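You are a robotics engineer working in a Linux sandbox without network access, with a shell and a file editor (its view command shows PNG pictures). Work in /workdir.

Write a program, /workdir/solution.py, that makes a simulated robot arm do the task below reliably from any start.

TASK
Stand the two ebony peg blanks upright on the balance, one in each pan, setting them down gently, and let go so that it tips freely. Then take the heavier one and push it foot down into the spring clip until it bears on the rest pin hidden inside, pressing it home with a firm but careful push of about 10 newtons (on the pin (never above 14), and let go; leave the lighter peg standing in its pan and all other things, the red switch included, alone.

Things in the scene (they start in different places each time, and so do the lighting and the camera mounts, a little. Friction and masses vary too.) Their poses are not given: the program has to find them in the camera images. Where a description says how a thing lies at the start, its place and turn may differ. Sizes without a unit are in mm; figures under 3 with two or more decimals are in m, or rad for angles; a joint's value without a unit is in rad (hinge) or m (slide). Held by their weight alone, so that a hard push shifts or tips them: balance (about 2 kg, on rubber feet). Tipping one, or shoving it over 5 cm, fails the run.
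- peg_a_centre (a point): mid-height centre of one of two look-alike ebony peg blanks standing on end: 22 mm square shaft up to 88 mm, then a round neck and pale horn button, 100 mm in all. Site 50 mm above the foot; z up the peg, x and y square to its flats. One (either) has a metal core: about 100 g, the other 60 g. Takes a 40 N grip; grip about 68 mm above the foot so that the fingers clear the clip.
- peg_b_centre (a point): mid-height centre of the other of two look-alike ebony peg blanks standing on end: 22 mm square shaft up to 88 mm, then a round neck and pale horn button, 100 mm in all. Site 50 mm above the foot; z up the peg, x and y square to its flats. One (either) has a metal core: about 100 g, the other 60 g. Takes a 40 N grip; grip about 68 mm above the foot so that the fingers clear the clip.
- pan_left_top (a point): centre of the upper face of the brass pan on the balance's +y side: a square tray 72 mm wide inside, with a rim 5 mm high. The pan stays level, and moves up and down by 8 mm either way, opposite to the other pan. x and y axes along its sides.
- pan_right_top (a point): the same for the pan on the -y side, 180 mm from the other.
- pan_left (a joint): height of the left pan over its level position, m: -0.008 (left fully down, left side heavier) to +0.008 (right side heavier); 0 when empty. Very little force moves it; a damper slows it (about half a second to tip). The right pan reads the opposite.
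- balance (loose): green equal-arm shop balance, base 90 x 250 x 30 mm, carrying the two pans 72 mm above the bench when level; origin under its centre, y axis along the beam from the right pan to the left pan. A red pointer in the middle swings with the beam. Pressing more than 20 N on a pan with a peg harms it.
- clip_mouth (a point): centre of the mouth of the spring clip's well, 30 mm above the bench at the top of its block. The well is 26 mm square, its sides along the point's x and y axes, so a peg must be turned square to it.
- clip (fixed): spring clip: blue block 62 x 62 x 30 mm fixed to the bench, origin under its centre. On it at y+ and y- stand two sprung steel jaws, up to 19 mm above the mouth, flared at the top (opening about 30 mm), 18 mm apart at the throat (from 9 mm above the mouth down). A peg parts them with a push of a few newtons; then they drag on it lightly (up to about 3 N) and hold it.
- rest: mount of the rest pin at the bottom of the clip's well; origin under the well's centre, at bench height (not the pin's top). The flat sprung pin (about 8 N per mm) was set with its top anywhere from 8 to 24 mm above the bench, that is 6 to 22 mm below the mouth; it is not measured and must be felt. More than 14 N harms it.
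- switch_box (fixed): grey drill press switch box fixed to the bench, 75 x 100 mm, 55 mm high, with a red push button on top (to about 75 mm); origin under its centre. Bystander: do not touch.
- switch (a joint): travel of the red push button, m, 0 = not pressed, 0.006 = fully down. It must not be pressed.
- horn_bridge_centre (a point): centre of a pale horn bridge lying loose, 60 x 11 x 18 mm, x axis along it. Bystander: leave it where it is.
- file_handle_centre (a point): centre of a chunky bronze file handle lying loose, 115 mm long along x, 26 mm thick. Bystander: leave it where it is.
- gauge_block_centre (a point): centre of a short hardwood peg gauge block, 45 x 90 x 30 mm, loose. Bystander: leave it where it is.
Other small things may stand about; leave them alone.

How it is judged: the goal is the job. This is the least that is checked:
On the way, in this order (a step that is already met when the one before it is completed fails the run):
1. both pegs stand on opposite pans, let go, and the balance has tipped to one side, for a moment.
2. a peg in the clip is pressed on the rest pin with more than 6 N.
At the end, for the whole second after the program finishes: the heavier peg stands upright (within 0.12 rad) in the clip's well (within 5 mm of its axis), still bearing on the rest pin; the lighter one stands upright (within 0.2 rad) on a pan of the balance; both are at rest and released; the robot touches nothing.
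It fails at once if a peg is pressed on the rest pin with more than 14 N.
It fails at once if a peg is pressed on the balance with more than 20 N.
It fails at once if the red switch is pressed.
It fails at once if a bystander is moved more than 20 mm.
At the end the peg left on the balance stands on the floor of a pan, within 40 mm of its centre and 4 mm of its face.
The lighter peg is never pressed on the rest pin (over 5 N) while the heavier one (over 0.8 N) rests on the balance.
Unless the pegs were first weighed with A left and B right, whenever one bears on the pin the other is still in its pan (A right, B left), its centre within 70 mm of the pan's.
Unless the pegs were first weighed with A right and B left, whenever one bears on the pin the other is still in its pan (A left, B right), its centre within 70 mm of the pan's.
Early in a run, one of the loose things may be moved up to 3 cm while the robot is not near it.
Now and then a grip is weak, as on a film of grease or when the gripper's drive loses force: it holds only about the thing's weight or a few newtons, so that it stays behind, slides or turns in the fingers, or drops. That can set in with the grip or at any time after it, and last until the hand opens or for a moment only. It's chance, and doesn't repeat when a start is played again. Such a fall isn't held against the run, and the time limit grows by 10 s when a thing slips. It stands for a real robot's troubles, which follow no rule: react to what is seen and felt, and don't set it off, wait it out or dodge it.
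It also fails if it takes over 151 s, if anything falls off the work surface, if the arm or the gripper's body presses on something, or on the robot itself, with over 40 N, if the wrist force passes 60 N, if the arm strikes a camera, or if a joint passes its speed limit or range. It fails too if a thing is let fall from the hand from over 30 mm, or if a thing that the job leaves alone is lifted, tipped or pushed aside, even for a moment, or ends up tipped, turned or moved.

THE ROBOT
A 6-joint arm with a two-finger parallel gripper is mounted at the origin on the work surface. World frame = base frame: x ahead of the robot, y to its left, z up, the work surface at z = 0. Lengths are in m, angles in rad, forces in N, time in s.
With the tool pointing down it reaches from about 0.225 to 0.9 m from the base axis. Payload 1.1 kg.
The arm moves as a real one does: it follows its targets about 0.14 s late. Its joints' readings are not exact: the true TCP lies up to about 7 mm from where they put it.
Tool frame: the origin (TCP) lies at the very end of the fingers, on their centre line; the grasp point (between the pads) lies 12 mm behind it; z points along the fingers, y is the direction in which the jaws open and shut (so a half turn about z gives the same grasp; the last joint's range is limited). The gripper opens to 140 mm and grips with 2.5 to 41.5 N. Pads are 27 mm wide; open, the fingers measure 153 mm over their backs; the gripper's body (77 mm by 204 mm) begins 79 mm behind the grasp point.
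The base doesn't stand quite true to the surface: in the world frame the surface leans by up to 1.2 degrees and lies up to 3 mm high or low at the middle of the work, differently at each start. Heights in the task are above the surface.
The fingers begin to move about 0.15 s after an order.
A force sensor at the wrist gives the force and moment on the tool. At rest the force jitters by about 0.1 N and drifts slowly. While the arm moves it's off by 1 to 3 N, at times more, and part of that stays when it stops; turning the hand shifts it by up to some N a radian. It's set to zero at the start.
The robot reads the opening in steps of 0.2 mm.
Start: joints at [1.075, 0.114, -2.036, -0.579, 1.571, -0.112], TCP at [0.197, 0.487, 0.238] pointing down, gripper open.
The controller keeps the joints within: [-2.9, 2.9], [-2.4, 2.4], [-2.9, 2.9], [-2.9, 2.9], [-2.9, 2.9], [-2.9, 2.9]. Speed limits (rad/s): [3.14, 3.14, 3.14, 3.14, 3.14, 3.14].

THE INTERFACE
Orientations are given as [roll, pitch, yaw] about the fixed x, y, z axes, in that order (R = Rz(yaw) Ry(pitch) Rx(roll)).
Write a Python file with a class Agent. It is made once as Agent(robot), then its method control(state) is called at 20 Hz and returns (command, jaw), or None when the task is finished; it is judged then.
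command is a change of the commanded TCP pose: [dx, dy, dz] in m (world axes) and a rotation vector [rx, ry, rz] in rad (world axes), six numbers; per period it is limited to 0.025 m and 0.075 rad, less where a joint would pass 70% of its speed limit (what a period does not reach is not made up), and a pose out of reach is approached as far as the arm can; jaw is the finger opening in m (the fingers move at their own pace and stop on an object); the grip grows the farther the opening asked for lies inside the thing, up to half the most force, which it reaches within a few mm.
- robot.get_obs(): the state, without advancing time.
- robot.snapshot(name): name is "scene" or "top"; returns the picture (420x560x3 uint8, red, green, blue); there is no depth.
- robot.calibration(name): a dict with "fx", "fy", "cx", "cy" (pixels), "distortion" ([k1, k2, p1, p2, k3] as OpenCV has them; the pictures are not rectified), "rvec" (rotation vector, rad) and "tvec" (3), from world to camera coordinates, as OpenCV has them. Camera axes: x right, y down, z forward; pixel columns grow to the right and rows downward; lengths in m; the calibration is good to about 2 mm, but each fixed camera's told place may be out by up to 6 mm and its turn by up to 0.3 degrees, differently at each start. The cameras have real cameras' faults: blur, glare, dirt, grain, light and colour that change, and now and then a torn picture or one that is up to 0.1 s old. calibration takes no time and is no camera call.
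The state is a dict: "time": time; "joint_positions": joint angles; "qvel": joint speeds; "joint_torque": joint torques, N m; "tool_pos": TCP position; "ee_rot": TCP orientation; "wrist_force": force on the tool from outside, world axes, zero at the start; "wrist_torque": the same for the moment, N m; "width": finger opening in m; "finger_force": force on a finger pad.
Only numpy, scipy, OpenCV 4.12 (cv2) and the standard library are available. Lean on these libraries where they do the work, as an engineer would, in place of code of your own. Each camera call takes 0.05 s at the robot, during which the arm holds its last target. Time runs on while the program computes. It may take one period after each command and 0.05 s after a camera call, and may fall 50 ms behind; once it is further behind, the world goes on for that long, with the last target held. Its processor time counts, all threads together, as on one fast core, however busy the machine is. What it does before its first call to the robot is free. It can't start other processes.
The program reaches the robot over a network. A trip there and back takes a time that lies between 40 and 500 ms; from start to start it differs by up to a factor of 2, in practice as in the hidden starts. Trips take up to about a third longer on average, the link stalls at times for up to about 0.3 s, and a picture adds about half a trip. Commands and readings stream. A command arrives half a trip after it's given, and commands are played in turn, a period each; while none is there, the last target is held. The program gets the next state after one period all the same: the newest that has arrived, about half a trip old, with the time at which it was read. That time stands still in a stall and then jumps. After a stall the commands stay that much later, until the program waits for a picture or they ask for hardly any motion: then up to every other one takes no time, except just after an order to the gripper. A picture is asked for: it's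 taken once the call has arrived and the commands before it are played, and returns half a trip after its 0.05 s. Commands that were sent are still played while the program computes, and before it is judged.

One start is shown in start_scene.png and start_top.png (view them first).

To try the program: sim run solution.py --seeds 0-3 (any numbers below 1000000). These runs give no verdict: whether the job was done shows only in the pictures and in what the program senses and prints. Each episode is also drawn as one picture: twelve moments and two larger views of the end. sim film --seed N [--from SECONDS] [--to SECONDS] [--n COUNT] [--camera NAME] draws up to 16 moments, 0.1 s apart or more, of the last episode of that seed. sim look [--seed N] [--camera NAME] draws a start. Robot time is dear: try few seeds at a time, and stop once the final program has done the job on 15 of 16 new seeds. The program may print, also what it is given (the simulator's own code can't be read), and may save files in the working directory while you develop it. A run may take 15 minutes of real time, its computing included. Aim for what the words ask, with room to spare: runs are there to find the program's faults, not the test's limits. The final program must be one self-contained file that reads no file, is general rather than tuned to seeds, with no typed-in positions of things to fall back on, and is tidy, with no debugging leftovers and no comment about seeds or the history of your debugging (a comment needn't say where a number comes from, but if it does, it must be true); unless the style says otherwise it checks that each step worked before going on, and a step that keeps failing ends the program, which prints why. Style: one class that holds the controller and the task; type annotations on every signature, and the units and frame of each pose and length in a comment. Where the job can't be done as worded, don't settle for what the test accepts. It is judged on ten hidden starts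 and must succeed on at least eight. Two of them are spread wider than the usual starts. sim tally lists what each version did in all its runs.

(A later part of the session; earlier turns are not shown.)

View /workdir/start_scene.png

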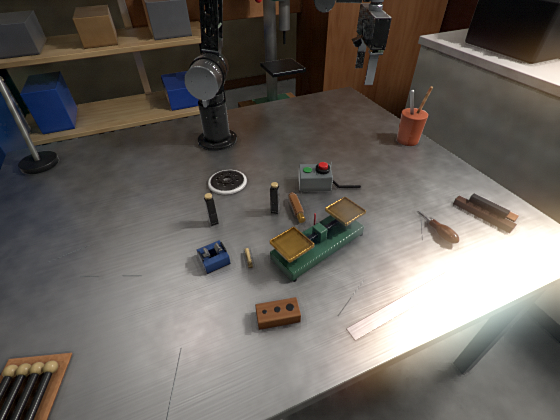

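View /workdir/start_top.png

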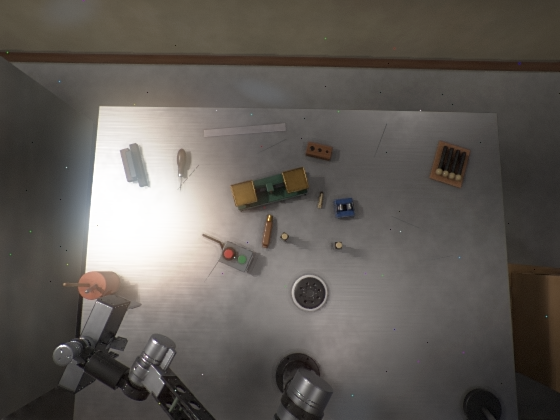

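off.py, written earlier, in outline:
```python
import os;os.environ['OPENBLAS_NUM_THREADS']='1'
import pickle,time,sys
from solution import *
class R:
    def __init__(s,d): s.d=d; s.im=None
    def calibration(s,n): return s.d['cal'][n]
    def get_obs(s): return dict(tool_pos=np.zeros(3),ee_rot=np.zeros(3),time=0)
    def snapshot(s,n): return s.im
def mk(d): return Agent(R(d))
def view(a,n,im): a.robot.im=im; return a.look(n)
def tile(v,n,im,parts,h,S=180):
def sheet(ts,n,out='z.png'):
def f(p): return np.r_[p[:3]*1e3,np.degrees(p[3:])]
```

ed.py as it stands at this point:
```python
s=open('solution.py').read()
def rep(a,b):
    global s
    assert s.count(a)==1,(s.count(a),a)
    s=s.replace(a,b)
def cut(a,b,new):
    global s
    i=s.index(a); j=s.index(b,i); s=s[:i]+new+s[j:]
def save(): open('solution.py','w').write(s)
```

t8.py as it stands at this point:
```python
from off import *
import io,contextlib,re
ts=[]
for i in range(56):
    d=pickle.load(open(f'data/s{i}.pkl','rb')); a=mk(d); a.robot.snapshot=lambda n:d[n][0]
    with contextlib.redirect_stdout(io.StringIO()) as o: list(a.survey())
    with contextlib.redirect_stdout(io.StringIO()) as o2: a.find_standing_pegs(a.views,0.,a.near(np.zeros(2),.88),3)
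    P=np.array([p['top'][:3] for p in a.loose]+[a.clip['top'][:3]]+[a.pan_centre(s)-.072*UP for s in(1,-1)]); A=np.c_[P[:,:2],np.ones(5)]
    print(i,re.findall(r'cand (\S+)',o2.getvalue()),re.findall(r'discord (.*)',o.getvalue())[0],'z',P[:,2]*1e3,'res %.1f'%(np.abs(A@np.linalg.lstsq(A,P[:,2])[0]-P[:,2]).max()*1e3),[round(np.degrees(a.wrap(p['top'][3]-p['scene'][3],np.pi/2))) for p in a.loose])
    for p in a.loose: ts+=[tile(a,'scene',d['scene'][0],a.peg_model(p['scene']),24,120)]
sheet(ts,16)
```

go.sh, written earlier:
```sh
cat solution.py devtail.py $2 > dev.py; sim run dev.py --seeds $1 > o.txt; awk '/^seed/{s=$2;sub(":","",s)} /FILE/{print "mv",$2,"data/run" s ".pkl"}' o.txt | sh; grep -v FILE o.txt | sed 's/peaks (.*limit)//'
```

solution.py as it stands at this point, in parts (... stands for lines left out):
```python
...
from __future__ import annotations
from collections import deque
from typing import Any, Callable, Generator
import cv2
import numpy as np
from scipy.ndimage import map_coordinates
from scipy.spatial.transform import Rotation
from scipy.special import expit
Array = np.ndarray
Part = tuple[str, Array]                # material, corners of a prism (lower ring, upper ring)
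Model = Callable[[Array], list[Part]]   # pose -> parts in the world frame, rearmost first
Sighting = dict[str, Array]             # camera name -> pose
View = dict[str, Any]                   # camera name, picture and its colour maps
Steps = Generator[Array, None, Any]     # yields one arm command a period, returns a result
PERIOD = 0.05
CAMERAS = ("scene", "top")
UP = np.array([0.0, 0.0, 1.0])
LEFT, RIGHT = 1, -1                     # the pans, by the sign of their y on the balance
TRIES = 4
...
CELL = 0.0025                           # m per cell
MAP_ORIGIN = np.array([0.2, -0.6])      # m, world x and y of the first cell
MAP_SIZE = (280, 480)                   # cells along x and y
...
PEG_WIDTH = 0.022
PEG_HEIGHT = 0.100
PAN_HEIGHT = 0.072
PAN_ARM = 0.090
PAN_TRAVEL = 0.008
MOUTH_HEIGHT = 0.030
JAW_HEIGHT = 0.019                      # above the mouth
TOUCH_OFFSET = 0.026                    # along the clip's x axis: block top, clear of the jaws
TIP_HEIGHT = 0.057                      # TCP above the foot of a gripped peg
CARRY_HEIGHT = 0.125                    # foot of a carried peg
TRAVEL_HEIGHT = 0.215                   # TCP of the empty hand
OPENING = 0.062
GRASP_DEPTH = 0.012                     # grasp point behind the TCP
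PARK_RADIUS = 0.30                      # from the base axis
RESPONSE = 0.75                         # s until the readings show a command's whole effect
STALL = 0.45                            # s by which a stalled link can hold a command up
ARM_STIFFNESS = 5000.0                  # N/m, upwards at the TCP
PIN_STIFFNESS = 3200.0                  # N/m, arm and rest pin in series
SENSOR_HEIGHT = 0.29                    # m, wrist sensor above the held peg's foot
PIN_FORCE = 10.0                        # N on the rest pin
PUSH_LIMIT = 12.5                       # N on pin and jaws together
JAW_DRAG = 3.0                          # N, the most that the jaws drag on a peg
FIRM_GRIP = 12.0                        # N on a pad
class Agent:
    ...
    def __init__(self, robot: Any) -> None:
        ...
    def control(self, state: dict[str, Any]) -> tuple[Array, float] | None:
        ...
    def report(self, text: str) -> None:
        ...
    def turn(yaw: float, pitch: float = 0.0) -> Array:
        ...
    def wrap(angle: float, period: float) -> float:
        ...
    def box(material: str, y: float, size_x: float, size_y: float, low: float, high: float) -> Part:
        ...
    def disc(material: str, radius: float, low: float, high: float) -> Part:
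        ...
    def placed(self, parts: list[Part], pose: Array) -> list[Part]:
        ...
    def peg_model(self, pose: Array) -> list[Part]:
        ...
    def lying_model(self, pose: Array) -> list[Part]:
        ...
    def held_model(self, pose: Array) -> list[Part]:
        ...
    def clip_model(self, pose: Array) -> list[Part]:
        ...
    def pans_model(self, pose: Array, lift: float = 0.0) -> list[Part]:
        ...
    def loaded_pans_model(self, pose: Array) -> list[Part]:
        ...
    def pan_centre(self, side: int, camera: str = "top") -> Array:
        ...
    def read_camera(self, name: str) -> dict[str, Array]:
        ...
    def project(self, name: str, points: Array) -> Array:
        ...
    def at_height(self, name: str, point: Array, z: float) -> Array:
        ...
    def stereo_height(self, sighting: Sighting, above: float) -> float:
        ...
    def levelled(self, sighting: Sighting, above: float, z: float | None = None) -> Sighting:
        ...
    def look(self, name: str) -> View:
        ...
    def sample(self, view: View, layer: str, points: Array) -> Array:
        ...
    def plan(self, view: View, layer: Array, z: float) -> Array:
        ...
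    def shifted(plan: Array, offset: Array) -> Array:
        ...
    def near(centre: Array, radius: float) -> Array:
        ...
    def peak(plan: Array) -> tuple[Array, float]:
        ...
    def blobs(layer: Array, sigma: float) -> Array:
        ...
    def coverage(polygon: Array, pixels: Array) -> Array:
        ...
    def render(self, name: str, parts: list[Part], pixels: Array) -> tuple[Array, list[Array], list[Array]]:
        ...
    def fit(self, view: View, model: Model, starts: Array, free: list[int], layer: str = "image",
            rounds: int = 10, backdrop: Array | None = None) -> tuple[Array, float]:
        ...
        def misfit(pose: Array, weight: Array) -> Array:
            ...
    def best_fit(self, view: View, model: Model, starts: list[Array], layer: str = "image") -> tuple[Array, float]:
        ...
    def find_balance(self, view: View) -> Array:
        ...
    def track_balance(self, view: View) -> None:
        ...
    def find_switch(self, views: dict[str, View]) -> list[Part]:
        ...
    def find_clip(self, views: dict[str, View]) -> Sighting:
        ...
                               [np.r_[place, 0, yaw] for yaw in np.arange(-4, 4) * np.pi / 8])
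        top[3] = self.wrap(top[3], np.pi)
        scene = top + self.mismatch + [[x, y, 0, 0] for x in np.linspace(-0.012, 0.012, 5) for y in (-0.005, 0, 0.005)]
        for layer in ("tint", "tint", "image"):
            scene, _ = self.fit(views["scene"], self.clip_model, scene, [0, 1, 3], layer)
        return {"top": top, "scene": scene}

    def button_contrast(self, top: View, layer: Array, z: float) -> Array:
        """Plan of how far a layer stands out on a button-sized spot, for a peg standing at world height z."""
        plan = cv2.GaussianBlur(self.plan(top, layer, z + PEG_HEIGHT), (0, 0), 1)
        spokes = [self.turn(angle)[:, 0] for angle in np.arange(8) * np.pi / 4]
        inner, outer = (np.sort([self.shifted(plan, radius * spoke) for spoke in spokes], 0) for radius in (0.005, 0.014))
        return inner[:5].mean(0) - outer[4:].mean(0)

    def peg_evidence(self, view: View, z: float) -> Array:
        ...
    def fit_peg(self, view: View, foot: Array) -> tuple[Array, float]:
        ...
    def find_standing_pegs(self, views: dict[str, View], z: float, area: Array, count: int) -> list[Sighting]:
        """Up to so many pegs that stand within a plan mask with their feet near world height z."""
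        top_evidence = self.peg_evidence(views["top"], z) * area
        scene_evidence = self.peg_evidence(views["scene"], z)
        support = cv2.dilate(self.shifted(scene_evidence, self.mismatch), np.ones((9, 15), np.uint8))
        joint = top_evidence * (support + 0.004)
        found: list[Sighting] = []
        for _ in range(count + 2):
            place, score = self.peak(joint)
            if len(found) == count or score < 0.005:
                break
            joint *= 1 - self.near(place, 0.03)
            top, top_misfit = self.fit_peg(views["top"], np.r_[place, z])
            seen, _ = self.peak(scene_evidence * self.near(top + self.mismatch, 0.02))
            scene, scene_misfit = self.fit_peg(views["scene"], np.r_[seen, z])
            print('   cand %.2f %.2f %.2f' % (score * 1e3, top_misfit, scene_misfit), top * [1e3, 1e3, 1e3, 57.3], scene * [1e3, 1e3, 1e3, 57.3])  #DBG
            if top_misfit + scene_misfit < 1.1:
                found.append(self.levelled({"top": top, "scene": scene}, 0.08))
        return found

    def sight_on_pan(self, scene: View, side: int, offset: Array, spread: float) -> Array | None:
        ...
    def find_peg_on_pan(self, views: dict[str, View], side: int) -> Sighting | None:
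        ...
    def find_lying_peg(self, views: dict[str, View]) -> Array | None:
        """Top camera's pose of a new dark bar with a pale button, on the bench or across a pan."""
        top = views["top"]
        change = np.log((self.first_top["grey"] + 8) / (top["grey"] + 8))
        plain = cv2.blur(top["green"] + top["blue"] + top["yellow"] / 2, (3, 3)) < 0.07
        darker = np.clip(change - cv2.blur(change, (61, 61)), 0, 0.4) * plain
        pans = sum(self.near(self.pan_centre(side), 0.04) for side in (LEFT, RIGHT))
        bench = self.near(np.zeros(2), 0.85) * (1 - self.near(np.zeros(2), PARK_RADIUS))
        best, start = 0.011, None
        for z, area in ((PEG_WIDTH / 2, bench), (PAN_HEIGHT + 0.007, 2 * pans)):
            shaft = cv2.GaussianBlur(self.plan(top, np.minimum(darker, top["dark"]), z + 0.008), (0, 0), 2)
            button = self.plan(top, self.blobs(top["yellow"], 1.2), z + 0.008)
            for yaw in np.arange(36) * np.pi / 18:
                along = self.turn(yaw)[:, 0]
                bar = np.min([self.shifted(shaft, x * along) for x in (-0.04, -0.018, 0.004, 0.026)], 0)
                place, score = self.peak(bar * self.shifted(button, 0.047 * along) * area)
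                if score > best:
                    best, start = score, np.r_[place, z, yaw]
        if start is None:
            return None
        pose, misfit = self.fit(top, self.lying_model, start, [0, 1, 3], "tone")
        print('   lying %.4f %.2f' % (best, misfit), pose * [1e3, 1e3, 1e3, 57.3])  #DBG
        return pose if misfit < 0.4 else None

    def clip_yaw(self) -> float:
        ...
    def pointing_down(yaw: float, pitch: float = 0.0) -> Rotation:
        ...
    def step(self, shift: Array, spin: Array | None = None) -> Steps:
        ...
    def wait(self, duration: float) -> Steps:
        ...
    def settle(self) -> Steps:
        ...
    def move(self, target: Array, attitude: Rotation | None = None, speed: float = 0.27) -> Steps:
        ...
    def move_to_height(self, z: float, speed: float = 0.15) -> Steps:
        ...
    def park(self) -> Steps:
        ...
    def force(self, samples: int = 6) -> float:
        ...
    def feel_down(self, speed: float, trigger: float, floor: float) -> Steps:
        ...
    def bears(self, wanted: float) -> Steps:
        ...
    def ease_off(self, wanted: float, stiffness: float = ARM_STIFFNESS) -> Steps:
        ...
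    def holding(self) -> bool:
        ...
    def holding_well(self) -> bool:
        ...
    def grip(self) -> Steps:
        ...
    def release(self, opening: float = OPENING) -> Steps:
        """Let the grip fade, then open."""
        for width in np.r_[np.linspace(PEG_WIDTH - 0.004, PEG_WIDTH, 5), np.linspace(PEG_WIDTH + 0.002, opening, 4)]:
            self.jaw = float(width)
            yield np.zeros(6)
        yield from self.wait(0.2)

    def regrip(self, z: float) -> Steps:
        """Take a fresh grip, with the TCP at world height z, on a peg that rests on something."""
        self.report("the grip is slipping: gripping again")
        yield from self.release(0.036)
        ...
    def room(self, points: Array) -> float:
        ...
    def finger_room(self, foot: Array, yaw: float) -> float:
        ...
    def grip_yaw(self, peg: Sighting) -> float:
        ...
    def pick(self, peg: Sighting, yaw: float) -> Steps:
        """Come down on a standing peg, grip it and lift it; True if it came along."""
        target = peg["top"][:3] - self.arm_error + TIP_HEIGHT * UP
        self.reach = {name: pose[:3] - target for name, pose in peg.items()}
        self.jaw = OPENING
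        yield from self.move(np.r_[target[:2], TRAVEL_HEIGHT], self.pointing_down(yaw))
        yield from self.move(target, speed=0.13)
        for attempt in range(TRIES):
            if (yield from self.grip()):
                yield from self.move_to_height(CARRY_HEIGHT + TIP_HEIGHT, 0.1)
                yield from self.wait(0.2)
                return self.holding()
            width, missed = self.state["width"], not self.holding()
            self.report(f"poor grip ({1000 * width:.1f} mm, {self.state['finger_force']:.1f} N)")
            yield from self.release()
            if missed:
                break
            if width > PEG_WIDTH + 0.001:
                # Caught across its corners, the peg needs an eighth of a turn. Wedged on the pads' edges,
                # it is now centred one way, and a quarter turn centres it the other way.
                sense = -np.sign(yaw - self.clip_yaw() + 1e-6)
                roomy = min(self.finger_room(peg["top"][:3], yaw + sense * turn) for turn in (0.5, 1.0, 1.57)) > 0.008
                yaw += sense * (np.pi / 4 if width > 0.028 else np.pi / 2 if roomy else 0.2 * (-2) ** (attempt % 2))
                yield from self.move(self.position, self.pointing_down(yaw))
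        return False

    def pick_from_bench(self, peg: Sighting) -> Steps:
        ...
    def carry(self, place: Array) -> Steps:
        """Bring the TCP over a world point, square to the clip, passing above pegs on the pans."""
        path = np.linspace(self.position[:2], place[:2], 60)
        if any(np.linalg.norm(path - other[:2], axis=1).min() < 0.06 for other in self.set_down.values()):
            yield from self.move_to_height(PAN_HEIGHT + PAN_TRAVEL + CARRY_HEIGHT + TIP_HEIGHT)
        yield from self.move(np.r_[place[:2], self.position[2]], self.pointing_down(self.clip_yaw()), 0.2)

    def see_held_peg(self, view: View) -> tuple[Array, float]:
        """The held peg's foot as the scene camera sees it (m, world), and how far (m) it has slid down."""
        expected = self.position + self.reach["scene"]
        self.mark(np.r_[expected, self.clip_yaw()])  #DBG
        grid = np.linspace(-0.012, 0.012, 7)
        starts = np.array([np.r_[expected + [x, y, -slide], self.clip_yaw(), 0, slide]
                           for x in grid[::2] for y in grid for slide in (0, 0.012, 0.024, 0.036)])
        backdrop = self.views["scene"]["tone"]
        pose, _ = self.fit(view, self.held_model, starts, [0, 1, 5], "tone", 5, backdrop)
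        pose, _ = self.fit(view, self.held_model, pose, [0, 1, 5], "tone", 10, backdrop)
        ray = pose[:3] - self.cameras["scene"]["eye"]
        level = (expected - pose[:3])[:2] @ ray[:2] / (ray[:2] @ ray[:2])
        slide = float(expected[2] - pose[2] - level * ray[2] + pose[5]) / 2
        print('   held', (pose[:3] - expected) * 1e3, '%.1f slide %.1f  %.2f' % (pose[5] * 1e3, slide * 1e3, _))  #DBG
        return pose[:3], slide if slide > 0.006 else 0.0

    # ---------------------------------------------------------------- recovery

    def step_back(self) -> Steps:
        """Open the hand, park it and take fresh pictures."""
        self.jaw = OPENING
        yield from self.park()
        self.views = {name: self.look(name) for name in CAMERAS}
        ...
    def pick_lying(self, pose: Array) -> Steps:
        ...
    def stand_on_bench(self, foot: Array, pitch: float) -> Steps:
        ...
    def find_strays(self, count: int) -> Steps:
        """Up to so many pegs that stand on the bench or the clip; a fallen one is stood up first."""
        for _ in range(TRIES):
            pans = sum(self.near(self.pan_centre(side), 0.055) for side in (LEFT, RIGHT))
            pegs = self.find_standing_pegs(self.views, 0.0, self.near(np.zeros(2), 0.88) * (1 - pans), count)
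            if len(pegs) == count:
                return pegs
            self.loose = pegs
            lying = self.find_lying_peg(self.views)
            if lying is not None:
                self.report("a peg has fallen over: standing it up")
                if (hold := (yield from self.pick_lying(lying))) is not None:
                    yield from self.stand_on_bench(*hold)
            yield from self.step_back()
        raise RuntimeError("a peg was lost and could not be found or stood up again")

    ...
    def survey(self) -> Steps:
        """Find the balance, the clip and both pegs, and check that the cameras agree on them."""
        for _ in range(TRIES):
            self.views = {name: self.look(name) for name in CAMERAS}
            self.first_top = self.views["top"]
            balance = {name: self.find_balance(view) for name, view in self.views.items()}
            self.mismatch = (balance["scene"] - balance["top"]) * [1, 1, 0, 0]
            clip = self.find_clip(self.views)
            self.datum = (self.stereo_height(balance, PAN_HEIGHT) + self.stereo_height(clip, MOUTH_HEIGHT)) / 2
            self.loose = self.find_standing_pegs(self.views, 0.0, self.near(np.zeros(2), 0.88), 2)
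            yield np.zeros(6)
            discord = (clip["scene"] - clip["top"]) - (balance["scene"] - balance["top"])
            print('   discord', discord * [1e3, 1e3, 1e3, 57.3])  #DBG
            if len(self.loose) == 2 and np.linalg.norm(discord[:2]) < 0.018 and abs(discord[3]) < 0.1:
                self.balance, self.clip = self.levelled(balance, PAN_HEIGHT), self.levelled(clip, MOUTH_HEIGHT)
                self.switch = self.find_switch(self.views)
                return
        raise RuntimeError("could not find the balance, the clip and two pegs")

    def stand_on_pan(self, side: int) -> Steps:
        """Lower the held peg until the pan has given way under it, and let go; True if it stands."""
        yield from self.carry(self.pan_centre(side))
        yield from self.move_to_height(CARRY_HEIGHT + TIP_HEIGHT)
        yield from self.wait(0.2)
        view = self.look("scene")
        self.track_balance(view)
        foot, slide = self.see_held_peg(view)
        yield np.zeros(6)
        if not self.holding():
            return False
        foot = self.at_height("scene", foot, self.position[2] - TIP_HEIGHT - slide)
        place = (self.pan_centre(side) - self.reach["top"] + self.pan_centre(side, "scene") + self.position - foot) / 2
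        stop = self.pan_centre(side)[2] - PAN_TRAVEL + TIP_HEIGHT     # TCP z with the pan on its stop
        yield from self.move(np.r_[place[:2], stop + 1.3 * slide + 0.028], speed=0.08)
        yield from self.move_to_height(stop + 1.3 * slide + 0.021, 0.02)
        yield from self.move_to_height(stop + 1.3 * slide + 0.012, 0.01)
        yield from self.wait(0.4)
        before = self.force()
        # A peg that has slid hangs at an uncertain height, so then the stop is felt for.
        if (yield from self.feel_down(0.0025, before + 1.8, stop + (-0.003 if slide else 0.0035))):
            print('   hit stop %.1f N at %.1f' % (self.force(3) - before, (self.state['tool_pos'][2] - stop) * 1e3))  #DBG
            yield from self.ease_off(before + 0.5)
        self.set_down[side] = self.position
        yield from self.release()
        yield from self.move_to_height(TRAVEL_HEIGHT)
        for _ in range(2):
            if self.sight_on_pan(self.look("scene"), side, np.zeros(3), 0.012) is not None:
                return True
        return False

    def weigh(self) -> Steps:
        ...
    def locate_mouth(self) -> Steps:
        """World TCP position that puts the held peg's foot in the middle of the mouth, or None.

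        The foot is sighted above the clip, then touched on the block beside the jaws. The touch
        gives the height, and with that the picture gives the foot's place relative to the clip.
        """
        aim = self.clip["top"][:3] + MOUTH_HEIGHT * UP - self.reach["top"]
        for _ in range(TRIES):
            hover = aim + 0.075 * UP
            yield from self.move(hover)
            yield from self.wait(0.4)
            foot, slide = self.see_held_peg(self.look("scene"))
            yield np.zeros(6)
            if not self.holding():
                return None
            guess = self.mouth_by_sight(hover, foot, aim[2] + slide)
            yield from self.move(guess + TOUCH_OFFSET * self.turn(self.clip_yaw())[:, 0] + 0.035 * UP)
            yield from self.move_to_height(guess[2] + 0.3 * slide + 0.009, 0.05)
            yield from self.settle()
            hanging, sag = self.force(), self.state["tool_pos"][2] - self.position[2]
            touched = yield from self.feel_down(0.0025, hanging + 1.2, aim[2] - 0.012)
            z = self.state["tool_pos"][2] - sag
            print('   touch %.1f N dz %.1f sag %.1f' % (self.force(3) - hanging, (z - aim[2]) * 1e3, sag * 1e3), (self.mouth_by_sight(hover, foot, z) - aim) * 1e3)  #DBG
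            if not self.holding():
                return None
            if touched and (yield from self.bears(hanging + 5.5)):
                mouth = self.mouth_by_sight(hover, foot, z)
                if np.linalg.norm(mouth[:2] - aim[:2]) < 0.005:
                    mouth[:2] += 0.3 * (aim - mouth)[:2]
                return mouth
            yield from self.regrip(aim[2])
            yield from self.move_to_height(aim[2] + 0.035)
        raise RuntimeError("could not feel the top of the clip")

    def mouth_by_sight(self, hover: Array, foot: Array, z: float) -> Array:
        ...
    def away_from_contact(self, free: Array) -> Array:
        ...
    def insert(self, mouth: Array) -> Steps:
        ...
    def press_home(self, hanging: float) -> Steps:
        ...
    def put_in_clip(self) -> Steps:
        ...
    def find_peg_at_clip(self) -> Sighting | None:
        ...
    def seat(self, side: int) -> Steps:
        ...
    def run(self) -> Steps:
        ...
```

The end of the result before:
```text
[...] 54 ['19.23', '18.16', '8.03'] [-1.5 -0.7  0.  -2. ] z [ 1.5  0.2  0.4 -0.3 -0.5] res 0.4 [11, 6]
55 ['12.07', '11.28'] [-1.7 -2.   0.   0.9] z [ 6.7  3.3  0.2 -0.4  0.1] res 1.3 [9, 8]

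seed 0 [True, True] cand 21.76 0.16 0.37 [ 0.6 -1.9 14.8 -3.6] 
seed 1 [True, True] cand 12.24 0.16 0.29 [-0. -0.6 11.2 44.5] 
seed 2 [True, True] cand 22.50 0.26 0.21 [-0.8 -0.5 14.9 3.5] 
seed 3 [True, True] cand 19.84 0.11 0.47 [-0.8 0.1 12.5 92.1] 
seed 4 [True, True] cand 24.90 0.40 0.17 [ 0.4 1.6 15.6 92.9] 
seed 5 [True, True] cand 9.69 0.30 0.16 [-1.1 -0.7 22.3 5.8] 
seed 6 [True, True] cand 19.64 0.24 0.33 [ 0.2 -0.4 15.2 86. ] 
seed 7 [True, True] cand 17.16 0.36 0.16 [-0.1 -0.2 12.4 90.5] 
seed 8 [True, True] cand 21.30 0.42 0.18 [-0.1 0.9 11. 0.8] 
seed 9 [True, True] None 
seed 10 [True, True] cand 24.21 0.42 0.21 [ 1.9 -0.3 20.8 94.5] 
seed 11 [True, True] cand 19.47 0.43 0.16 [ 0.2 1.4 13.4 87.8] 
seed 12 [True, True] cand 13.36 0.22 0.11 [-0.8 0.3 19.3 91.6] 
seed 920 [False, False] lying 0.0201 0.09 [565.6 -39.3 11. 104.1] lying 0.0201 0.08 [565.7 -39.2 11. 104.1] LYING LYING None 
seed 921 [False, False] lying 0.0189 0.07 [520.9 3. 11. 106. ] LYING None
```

```bash
cd /workdir; python3 - <<'E'
from off import *
for i in(2,3,11,17,23,30,35,45,47,54,39,42):
    d=pickle.load(open(f'data/s{i}.pkl','rb'))
    a=mk(d); V={n:view(a,n,d[n][0]) for n in CAMERAS}
    b={n:a.find_balance(V[n]) for n in V}; a.mismatch=(b['scene']-b['top'])*[1,1,0,0]; print(i,f(b['top']),f(a.mismatch)); a.find_standing_pegs(V,0.,a.near(np.zeros(2),.88),3)
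E
```

```text
2 [597.3  31.1   0.  -33.4] [-5.1  0.6  0.   0. ]
   cand 19.05 0.17 0.06 [ 503.4 -266.6    0.    43.2] [ 505.  -263.7    0.    25.2]
   cand 14.71 0.20 0.23 [ 418.9 -131.     0.     5. ] [ 419.4 -130.     0.     6.8]
   cand 8.36 0.30 0.30 [591.7  33.7   0.   80. ] [607.8  43.2   0.  -21.4]
3 [549.5 109.3   0.    0.3] [4.  2.2 0.  0. ]
   cand 21.60 0.16 0.08 [ 425.7 -221.2    0.    53.5] [ 434.7 -219.1    0.    50.5]
   cand 20.07 0.23 0.06 [ 513.5 -134.8    0.   -18. ] [ 519.7 -133.1    0.    62.4]
   cand 11.96 0.22 0.31 [520.3 114.2   0.    1.9] [517.2 108.5   0.  -30.8]
11 [555.7  20.9   0.  -37.5] [ 6.5 -4.7  0.   0. ]
   cand 19.65 0.12 0.05 [ 359.  -349.     0.    13.4] [ 364.4 -351.9    0.    10.7]
   cand 15.78 0.16 0.06 [ 517.2 -160.1    0.     9.6] [ 521.8 -162.2    0.    -2.3]
   cand 6.94 0.23 0.35 [555.3  22.8   0.   57.5] [572.2  36.2   0.   65.2]
17 [586.6  67.8   0.    0.6] [ 8.  -5.4  0.   0. ]
   cand 17.26 0.21 0.08 [ 441.6 -133.3    0.    -6.5] [ 454.9 -140.2    0.    65.7]
   cand 16.46 0.25 0.17 [469.  -31.2   0.    6.6] [479.4 -37.6   0.    6.6]
   cand 6.58 0.14 0.25 [586.4  67.7   0.   -1. ] [596.6  82.9   0.  -28.5]
23 [624.1  86.4   0.  -19.2] [-4.4  8.5  0.  -0. ]
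   cand 21.49 0.09 0.05 [ 553.6 -247.7    0.    26.8] [ 545.4 -239.8    0.    23.9]
   cand 18.39 0.23 0.08 [ 478.1 -101.     0.    30.7] [470.3 -93.    0.   16. ]
   cand 6.85 0.12 0.31 [610.1  66.7   0.   -7.4] [625.8  65.3   0.   66.8]
30 [593.7 126.3   0.   -3.2] [12.   3.5  0.  -0. ]
   cand 9.52 0.38 0.36 [575.7 106.9   0.  -41.3] [607.1  97.1   0.   60.9]
   cand 9.34 0.18 0.24 [ 412.5 -119.8    0.    36.8] [ 422.  -116.9    0.    27.1]
   cand 5.93 0.28 0.24 [433.6 -66.1   0.   42.9] [443.7 -61.7   0.   42. ]
35 [617.5 164.    0.   23.7] [-0.4 -5.3  0.   0. ]
   cand 19.13 0.16 0.14 [546.6 -64.    0.   36.9] [546.6 -68.1   0.   34.5]
   cand 18.22 0.08 0.04 [ 564.4 -302.3    0.    19.2] [ 566.5 -307.     0.     8.1]
   cand 7.81 0.16 0.55 [562.2 130.4   0.   27.4] [533.1 117.2   0.   58.7]
45 [596.2 177.6   0.   20.3] [-17.3  10.    0.    0. ]
   cand 22.06 0.23 0.22 [ 479.8 -309.6    0.    37.3] [ 462.6 -305.1    0.    32.3]
   cand 18.85 0.28 0.14 [532.6 -96.7   0.    9.2] [516.3 -90.8   0.   -9.5]
   cand 5.24 0.32 0.30 [586.  202.1   0.   18.8] [585.1 211.    0.   55.1]
47 [584.2 111.8   0.  -28.5] [ -4.4 -10.3   0.    0. ]
   cand 18.43 0.16 0.04 [ 571.1 -197.5    0.    77.9] [ 563.7 -205.5    0.    77.3]
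   cand 17.56 0.14 0.07 [539.9 -88.6   0.   46.7] [534.4 -98.4   0.   52.2]
   cand 6.93 0.38 0.25 [562.  126.6   0.  -12.9] [546.4 105.3   0.   65.2]
54 [679.3  45.4   0.   -9.9] [-0.2  2.9  0.  -0. ]
   cand 19.23 0.12 0.04 [ 497.8 -332.7    0.     6.4] [ 494.1 -327.2    0.    -4.2]
   cand 18.16 0.34 0.06 [556.4 -89.9   0.   -7.3] [554.7 -87.2   0.   76.9]
   cand 8.03 0.34 0.70 [ 643.5 -183.5    0.    52.4] [ 657.4 -161.2    0.     0.1]
39 [620.   76.5   0.  -23.1] [3.2 5.2 0.  0. ]
   cand 20.93 0.10 0.07 [ 600.1 -105.6    0.    47.1] [ 606.2 -101.1    0.    52.6]
   cand 13.11 0.14 0.08 [ 424.  -177.     0.    10.4] [ 436.2 -172.8    0.    16.9]
42 [632.  129.3   0.   -9.3] [-3.1  4.6  0.   0. ]
   cand 10.84 0.14 0.27 [ 413.7 -159.3    0.    -4.4] [ 411.4 -157.3    0.    70.1]
   cand 8.31 0.29 0.06 [479.  -16.    0.   55.8] [474.9 -13.5   0.   -3. ]
```

```bash
cd /workdir; python3 - <<'E'
from ed import *
rep('''    def button_contrast''','''    def open_bench(self, balance: Array) -> Array:
        """Plan mask of the bench within reach, less the ground covered by a balance at that pose."""
        along = self.turn(balance[3])[:, 1]
        covered = np.max([self.near(balance[:3] + y * along, 0.052) for y in np.linspace(-0.085, 0.085, 9)], 0)
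        return self.near(np.zeros(2), 0.88) * (1 - covered)

    def button_contrast''')
rep("self.find_standing_pegs(self.views, 0.0, self.near(np.zeros(2), 0.88), 2)",'self.find_standing_pegs(self.views, 0.0, self.open_bench(balance["top"]), 2)')
cut("            pans = sum(self.near(self.pan_centre(side), 0.055)","            if len(pegs) == count",'''            pegs = self.find_standing_pegs(self.views, 0.0, self.open_bench(self.balance["top"]), count)
''')
rep("bench = self.near(np.zeros(2), 0.85) *",'bench = self.open_bench(self.balance["top"]) *')
rep('''            if top_misfit + scene_misfit < 1.1:
                found.append(self.levelled({"top": top, "scene": scene}, 0.08))''','''            peg = self.levelled({"top": top, "scene": scene}, 0.08)
            if top_misfit + scene_misfit < 1.1 and abs(peg["top"][2] - z) < 0.016:
                found.append(peg)''')
cut("    def see_held_peg","    # ---------------------------------------------------------------- recovery",'''    def fit_held_peg(self, view: View) -> tuple[Array, float, float]:
        """The held peg's foot as the scene camera sees it (m, world), its slide down (m) and its pitch."""
        expected = self.position + self.reach["scene"]
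        self.mark(np.r_[expected, self.clip_yaw()])  #DBG
        grid = np.linspace(-0.012, 0.012, 7)
        starts = np.array([np.r_[expected + [x, y, -slide], self.clip_yaw(), 0, slide]
                           for x in grid[::2] for y in grid for slide in (0, 0.012, 0.024, 0.036)])
        backdrop = self.views["scene"]["tone"]
        pose, _ = self.fit(view, self.held_model, starts, [0, 1, 5], "tone", 5, backdrop)
        pose, misfit = self.fit(view, self.held_model, pose, [0, 1, 5], "tone", 10, backdrop)
        turned, turned_misfit = self.fit(view, self.held_model, pose, [0, 1, 4, 5], "tone", 12, backdrop)
        print('   held', (pose[:3] - expected) * 1e3, '%.1f %.2f pitch %.2f %.2f' % (pose[5] * 1e3, misfit, turned[4], turned_misfit))  #DBG
        if abs(turned[4]) > 0.09 and turned_misfit < 0.85 * misfit:
            pose = turned
        # The slide shows twice: against the fingers, and against where the foot should be.
        ray = pose[:3] - self.cameras["scene"]["eye"]
        sunk = (expected - pose[:3]) @ (UP - np.r_[ray[:2], 0] * ray[2] / (ray[:2] @ ray[:2]))
        slide = float(sunk + pose[5]) / 2
        return pose[:3], slide if slide > 0.006 else 0.0, float(pose[4])

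    def inspect_held_peg(self) -> Steps:
        """Look at the held peg, righting it if it has turned; returns the view, its foot and its slide."""
        yield from self.wait(0.35)
        view = self.look("scene")
        foot, slide, pitch = self.fit_held_peg(view)
        if pitch and self.holding():
            self.report(f"the peg has turned by {pitch:+.2f} rad in the fingers: righting it")
            counter = Rotation.from_rotvec(-pitch * self.turn(self.clip_yaw())[:, 1])
            yield from self.move(self.position, counter * self.attitude)
            yield from self.wait(0.35)
            view = self.look("scene")
            foot, slide, _ = self.fit_held_peg(view)
        yield np.zeros(6)
        return view, foot, slide

''')
rep('''        yield from self.wait(0.2)
        view = self.look("scene")
        self.track_balance(view)
        foot, slide = self.see_held_peg(view)
        yield np.zeros(6)
''','''        view, foot, slide = yield from self.inspect_held_peg()
        self.track_balance(view)
''')
rep('''            yield from self.wait(0.4)
            foot, slide = self.see_held_peg(self.look("scene"))
            yield np.zeros(6)
''','''            _, foot, slide = yield from self.inspect_held_peg()
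''')
save()
E
python3 t8.py | awk '{print $1,$2,$3,$4,$(NF-2)}' | tr '\n' ';'; echo
cat > inj_edge.py <<'E'

_B2=Agent
class Agent(_B2):
    def insert(s,m):
        a=(s.clip['top'][0]*1e3)%6.28; o=.0045*np.array([np.cos(a),np.sin(a),0]); print('INJ offset',o*1e3,'yaw',s.clip_yaw())
        return (yield from super().insert(m+o))
E
cat > inj_tilt.py <<'E'

_B2=Agent
class Agent(_B2):
    k=0
    def grip(s):
        s.k+=1; p=[.22,-.22,.16,0,0,0,0,0,0][s.k-1]*(1 if int(s.clip['top'][0]*50)%2 else -1); print('INJ peg pitch',-p)
        yield from s.move(s.position,s.pointing_down(s.attitude.as_euler('xyz')[2],p))
        return (yield from super().grip())
E
sh go.sh 22-23 inj_edge.py | grep -v 'cand\|onpan\|button'; sh go.sh 30 inj_edge.py | grep -v 'cand\|onpan\|button'; sh go.sh 39-40 inj_tilt.py| grep -v 'cand\|onpan\|button'
```

```text
0 ['21.07', '18.77'] [ 0.9;1 ['18.71', '13.40'] [ 1.3;2 ['19.05', '14.71', '8.36'] 0.4;3 ['21.60', '20.07', '11.96'] 0.4;4 ['21.00', '19.36'] [ 1.3;5 ['15.75', '9.65'] [ 0.3;6 ['21.15', '18.35'] [ 1.1;7 ['16.30', '15.52'] [ 0.2;8 ['20.97', '20.66'] [-2.1 0.7;9 ['17.87', '14.33'] [-1.6 0.1;10 ['25.03', '21.39'] [ 1.4;11 ['19.65', '15.78', '6.94'] 1.0;12 ['17.00', '14.02'] [-2.9 0.3;13 ['17.58', '13.45'] [-0. 0.7;14 ['11.69', '9.73'] [-2.2 0.0;15 ['18.25', '17.54'] [ 0.7;16 ['17.37', '14.03'] [-3.8 0.6;17 ['17.26', '16.46', '6.58'] 0.2;18 ['19.23', '15.64'] [ 0.6;19 ['16.73', '13.07'] [ 1.1;20 ['22.75', '20.95'] [-7.6 1.7;21 ['17.34', '16.03'] [ 1.7;22 ['21.29', '10.99'] [ 1.3;23 ['21.49', '18.39', '6.85'] 0.4;24 ['18.00', '13.42'] [ 1.0;25 ['18.51', '16.39'] [-6.4 0.3;26 ['20.72', '20.44'] [-0.5 0.8;27 ['17.70', '16.56'] [ 0.2;28 ['17.11', '16.25'] [ 0.6;29 ['17.46', '13.67'] [-3.9 1.1;30 ['9.52', '9.34', '5.93'] 0.2;31 ['19.11', '17.90'] [ 0.1;32 ['17.49', '16.55'] [-1.4 0.5;33 ['16.62', '12.85'] [-0.3 1.1;34 ['16.55', '15.80'] [ 1.3;35 ['19.13', '18.22', '7.81'] 0.8;36 ['20.19', '19.20'] [-4. 0.6;37 ['16.32', '13.95'] [-8.8 3.3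;38 ['15.69', '13.91'] [-5.7 0.4;39 ['20.93', '13.11'] [ 0.4;40 ['17.85', '15.52'] [ 3.9;41 ['17.68', '14.25'] [-9. 0.7;42 ['10.84', '8.31'] [ 0.2;43 ['21.55', '17.23'] [-0.3 1.0;44 ['16.03', '14.77'] [-4.4 0.8;45 ['22.06', '18.85', '5.24'] 0.5;46 ['21.62', '17.92'] [-5.2 0.7;47 ['18.43', '17.56', '6.93'] 1.2;48 ['19.11', '17.12'] [-1. 0.9;49 ['16.86', '15.98'] [ 1.2;50 ['18.69', '17.96'] [ 0.4;51 ['17.30', '16.45'] [-0.5 0.3;52 ['22.94', '22.06'] [ 0.5;53 ['21.87', '18.70'] [ 1.0;54 ['19.23', '18.16', '8.03'] 0.4;55 ['12.07', '11.28'] [-1.7 1.3;
seed 22: ran (98.36 s, 3.45 s of it while the program computed)
  : {'wrist_N': 9.95, 'joint_speed': 0.35}
  printed:
       discord [ 2.3 -0.7  0.   0.8]
       held [  0.7   0.8 -12. ] 14.7 0.12 pitch -0.03 0.12
    [ 12.3 s] the balance has been moved by 21 mm
       held [-3.6  0.5  0. ] -3.9 0.10 pitch -0.00 0.11
    [ 51.3 s] the left pan stands -7.3 mm from level
       arm_error [-3.5  1.8 -0. ] [-0.7  3.7]
       held [2.5 1.5 0. ] -0.4 0.15 pitch 0.02 0.15
       touch 8.8 N dz 4.0 sag 1.2 [ 1.  -1.5  4. ]
    INJ offset [-2.9  3.4  0. ] yaw 0.7537179690103658
       stopped at -0.1 drag 0.8 F 8.3
    [ 76.6 s] the foot is caught on an edge: shifting it
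       contact [-6.4 17.1 -0. ] [-0.2 -2.   8.3]
       stopped at -13.8 drag 1.0 F 7.6
    [ 89.9 s] pressed home with about 9.7 N on the pin
       eased to 1.7
       final [-0.4  0.2 19.2]
    [ 96.5 s] done
seed 23: ran (140.22 s, 4.08 s of it while the program computed)
  : {'wrist_N': 9.91, 'joint_speed': 0.39}
  printed:
       discord [-2.1 -0.2  0.   1.4]
    [  4.7 s] the balance has been moved by 24 mm
    [  9.3 s] poor grip (24.4 mm, 20.7 N)
    [ 13.9 s] poor grip (24.0 mm, 20.7 N)
    [ 18.7 s] poor grip (24.0 mm, 20.7 N)
    [ 23.5 s] poor grip (23.8 mm, 20.7 N)
    [ 26.1 s] the peg did not get onto its pan
    [ 35.6 s] poor grip (24.0 mm, 20.7 N)
    [ 40.5 s] poor grip (23.6 mm, 20.7 N)
    [ 45.3 s] poor grip (22.0 mm, 1.6 N)
       held [1.4 0.4 0. ] -5.9 0.08 pitch 0.01 0.07
       held [-0.4  0.5  0. ] -1.2 0.07 pitch 0.01 0.07
    [ 83.5 s] the left pan stands -8.6 mm from level
       arm_error [ 2.2  0.2 -0. ] [0.1 1.3]
       held [-11.6  -1.6 -12. ] 0.4 0.08 pitch -0.02 0.06
       touch 8.6 N dz 2.1 sag 1.2 [1.8 1.1 2.1]
    INJ offset [2. 4. 0.] yaw 0.017215352051108176
       stopped at -0.2 drag 0.8 F 8.4
    [110.3 s] the foot is caught on an edge: shifting it
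       contact [13.4 12.3 -0. ] [-2.  -2.3  8.4]
       stopped at -0.3 drag -0.6 F 8.8
    [114.5 s] the foot is caught on an edge: shifting it
       contact [16.2 -0.8 -0. ] [-2.7 -0.   8.6]
       stopped at -15.8 drag 0.9 F 7.3
    [130.3 s] pressed home with about 9.7 N on the pin
       eased to -0.2
       final [-1.4  1.6 18.3]
    [138.4 s] done
seed 22 drawn, picture: /workdir/pics/film_77_22.png
seed 23 drawn, picture: /workdir/pics/film_77_23.png
2 run
seed 30: ran (106.57 s, 3.4 s of it while the program computed)
  : {'wrist_N': 9.84, 'joint_speed': 0.53}
  printed:
       discord [-8.2 -1.   0.   0.3]
       held [-13.6   6.8 -12. ] 10.3 0.13 pitch -0.00 0.13
    [ 13.7 s] the balance has been moved by 20 mm
       held [-11.5   6.3 -12. ] 7.9 0.11 pitch -0.03 0.10
    [ 44.8 s] the left pan stands +7.4 mm from level
       arm_error [-1.7  2.1 -0. ] [-5.4 -0.4]
       held [-11.7  -1.8 -12. ] 6.4 0.10 pitch -0.01 0.10
       touch 8.4 N dz 1.1 sag 0.6 [-1.5 -1.6  1.1]
    INJ offset [ 1.4 -4.3  0. ] yaw -0.47920796011289957
       stopped at -0.4 drag 0.7 F 8.4
    [ 70.9 s] the foot is caught on an edge: shifting it
       contact [  4.9 -27.7  -0. ] [-0.5  3.9  8.2]
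       stopped at -0.5 drag -0.2 F 8.6
    [ 75.0 s] the foot is caught on an edge: shifting it
       contact [ 15.7 -16.8  -0. ] [-2.1  1.8  8.6]
       stopped at -0.6 drag 0.1 F 8.9
    [ 79.3 s] the foot is caught on an edge: shifting it
       contact [ 14.6 -18.9  -0. ] [-2.5  1.6  8.8]
       stopped at -20.5 drag 1.0 F 7.5
    [ 97.4 s] pressed home with about 9.8 N on the pin
       eased to 2.6
       final [-1.4  1.4 13. ]
    [104.7 s] done
seed 30 drawn, picture: /workdir/pics/film_78_30.png
1 run
seed 39: stopped at 7.64 s: the force at the wrist passed 60 N (7.64 s, 0.92 s of it while the program computed)
  : {'wrist_N': 60.68, 'joint_speed': 0.29}
  printed:
       discord [ 7.7 -1.   0.  -0.8]
    INJ peg pitch -0.22
seed 40: ran (96.59 s, 4.39 s of it while the program computed)
  : {'wrist_N': 10.53, 'joint_speed': 0.56}
  printed:
       discord [ 3.8 -5.1  0.  -1.7]
    INJ peg pitch 0.22
       held [-13.8   8.6   0. ] 7.0 0.11 pitch 0.08 0.09
    [ 14.2 s] the balance has been moved by 21 mm
    INJ peg pitch -0.22
       held [-16.9  14.9 -12. ] 5.4 0.14 pitch -0.19 0.08
    [ 33.2 s] the peg has turned by -0.19 rad in the fingers: righting it
       held [-5.9  8.4  0. ] -1.3 0.13 pitch -0.02 0.13
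    [ 47.9 s] the balance has been moved by 13 mm
    [ 47.9 s] the left pan stands +5.6 mm from level
       arm_error [-12.8   9.3  -0. ] [-27.7   3.8]
    INJ peg pitch 0.16
       held [-8.4 -9.3  0. ] -4.5 0.19 pitch 0.18 0.11
    [ 54.2 s] the peg has turned by +0.18 rad in the fingers: righting it
       held [  1.3 -12.8   0. ] 2.9 0.12 pitch -0.01 0.12
       touch 9.6 N dz 4.0 sag 1.3 [1.1 9.8 4. ]
       stopped at -0.1 drag 0.9 F 9.5
    [ 73.4 s] the foot is caught on an edge: shifting it
       contact [52.1  4.9 -0. ] [-2.7  0.7  9. ]
       stopped at -20.2 drag 1.0 F 8.8
    [ 88.2 s] pressed home with about 9.6 N on the pin
       eased to 0.0
       final [ 1.1  1.8 15.5]
    [ 94.8 s] giving up: the lighter peg is no longer seen on its pan
seed 39 drawn, picture: /workdir/pics/film_80_39.png
seed 40 drawn, picture: /workdir/pics/film_80_40.png
2 run
mv: cannot stat '/workdir/data/r_1799217395304711409.pkl': No such file or directory
```

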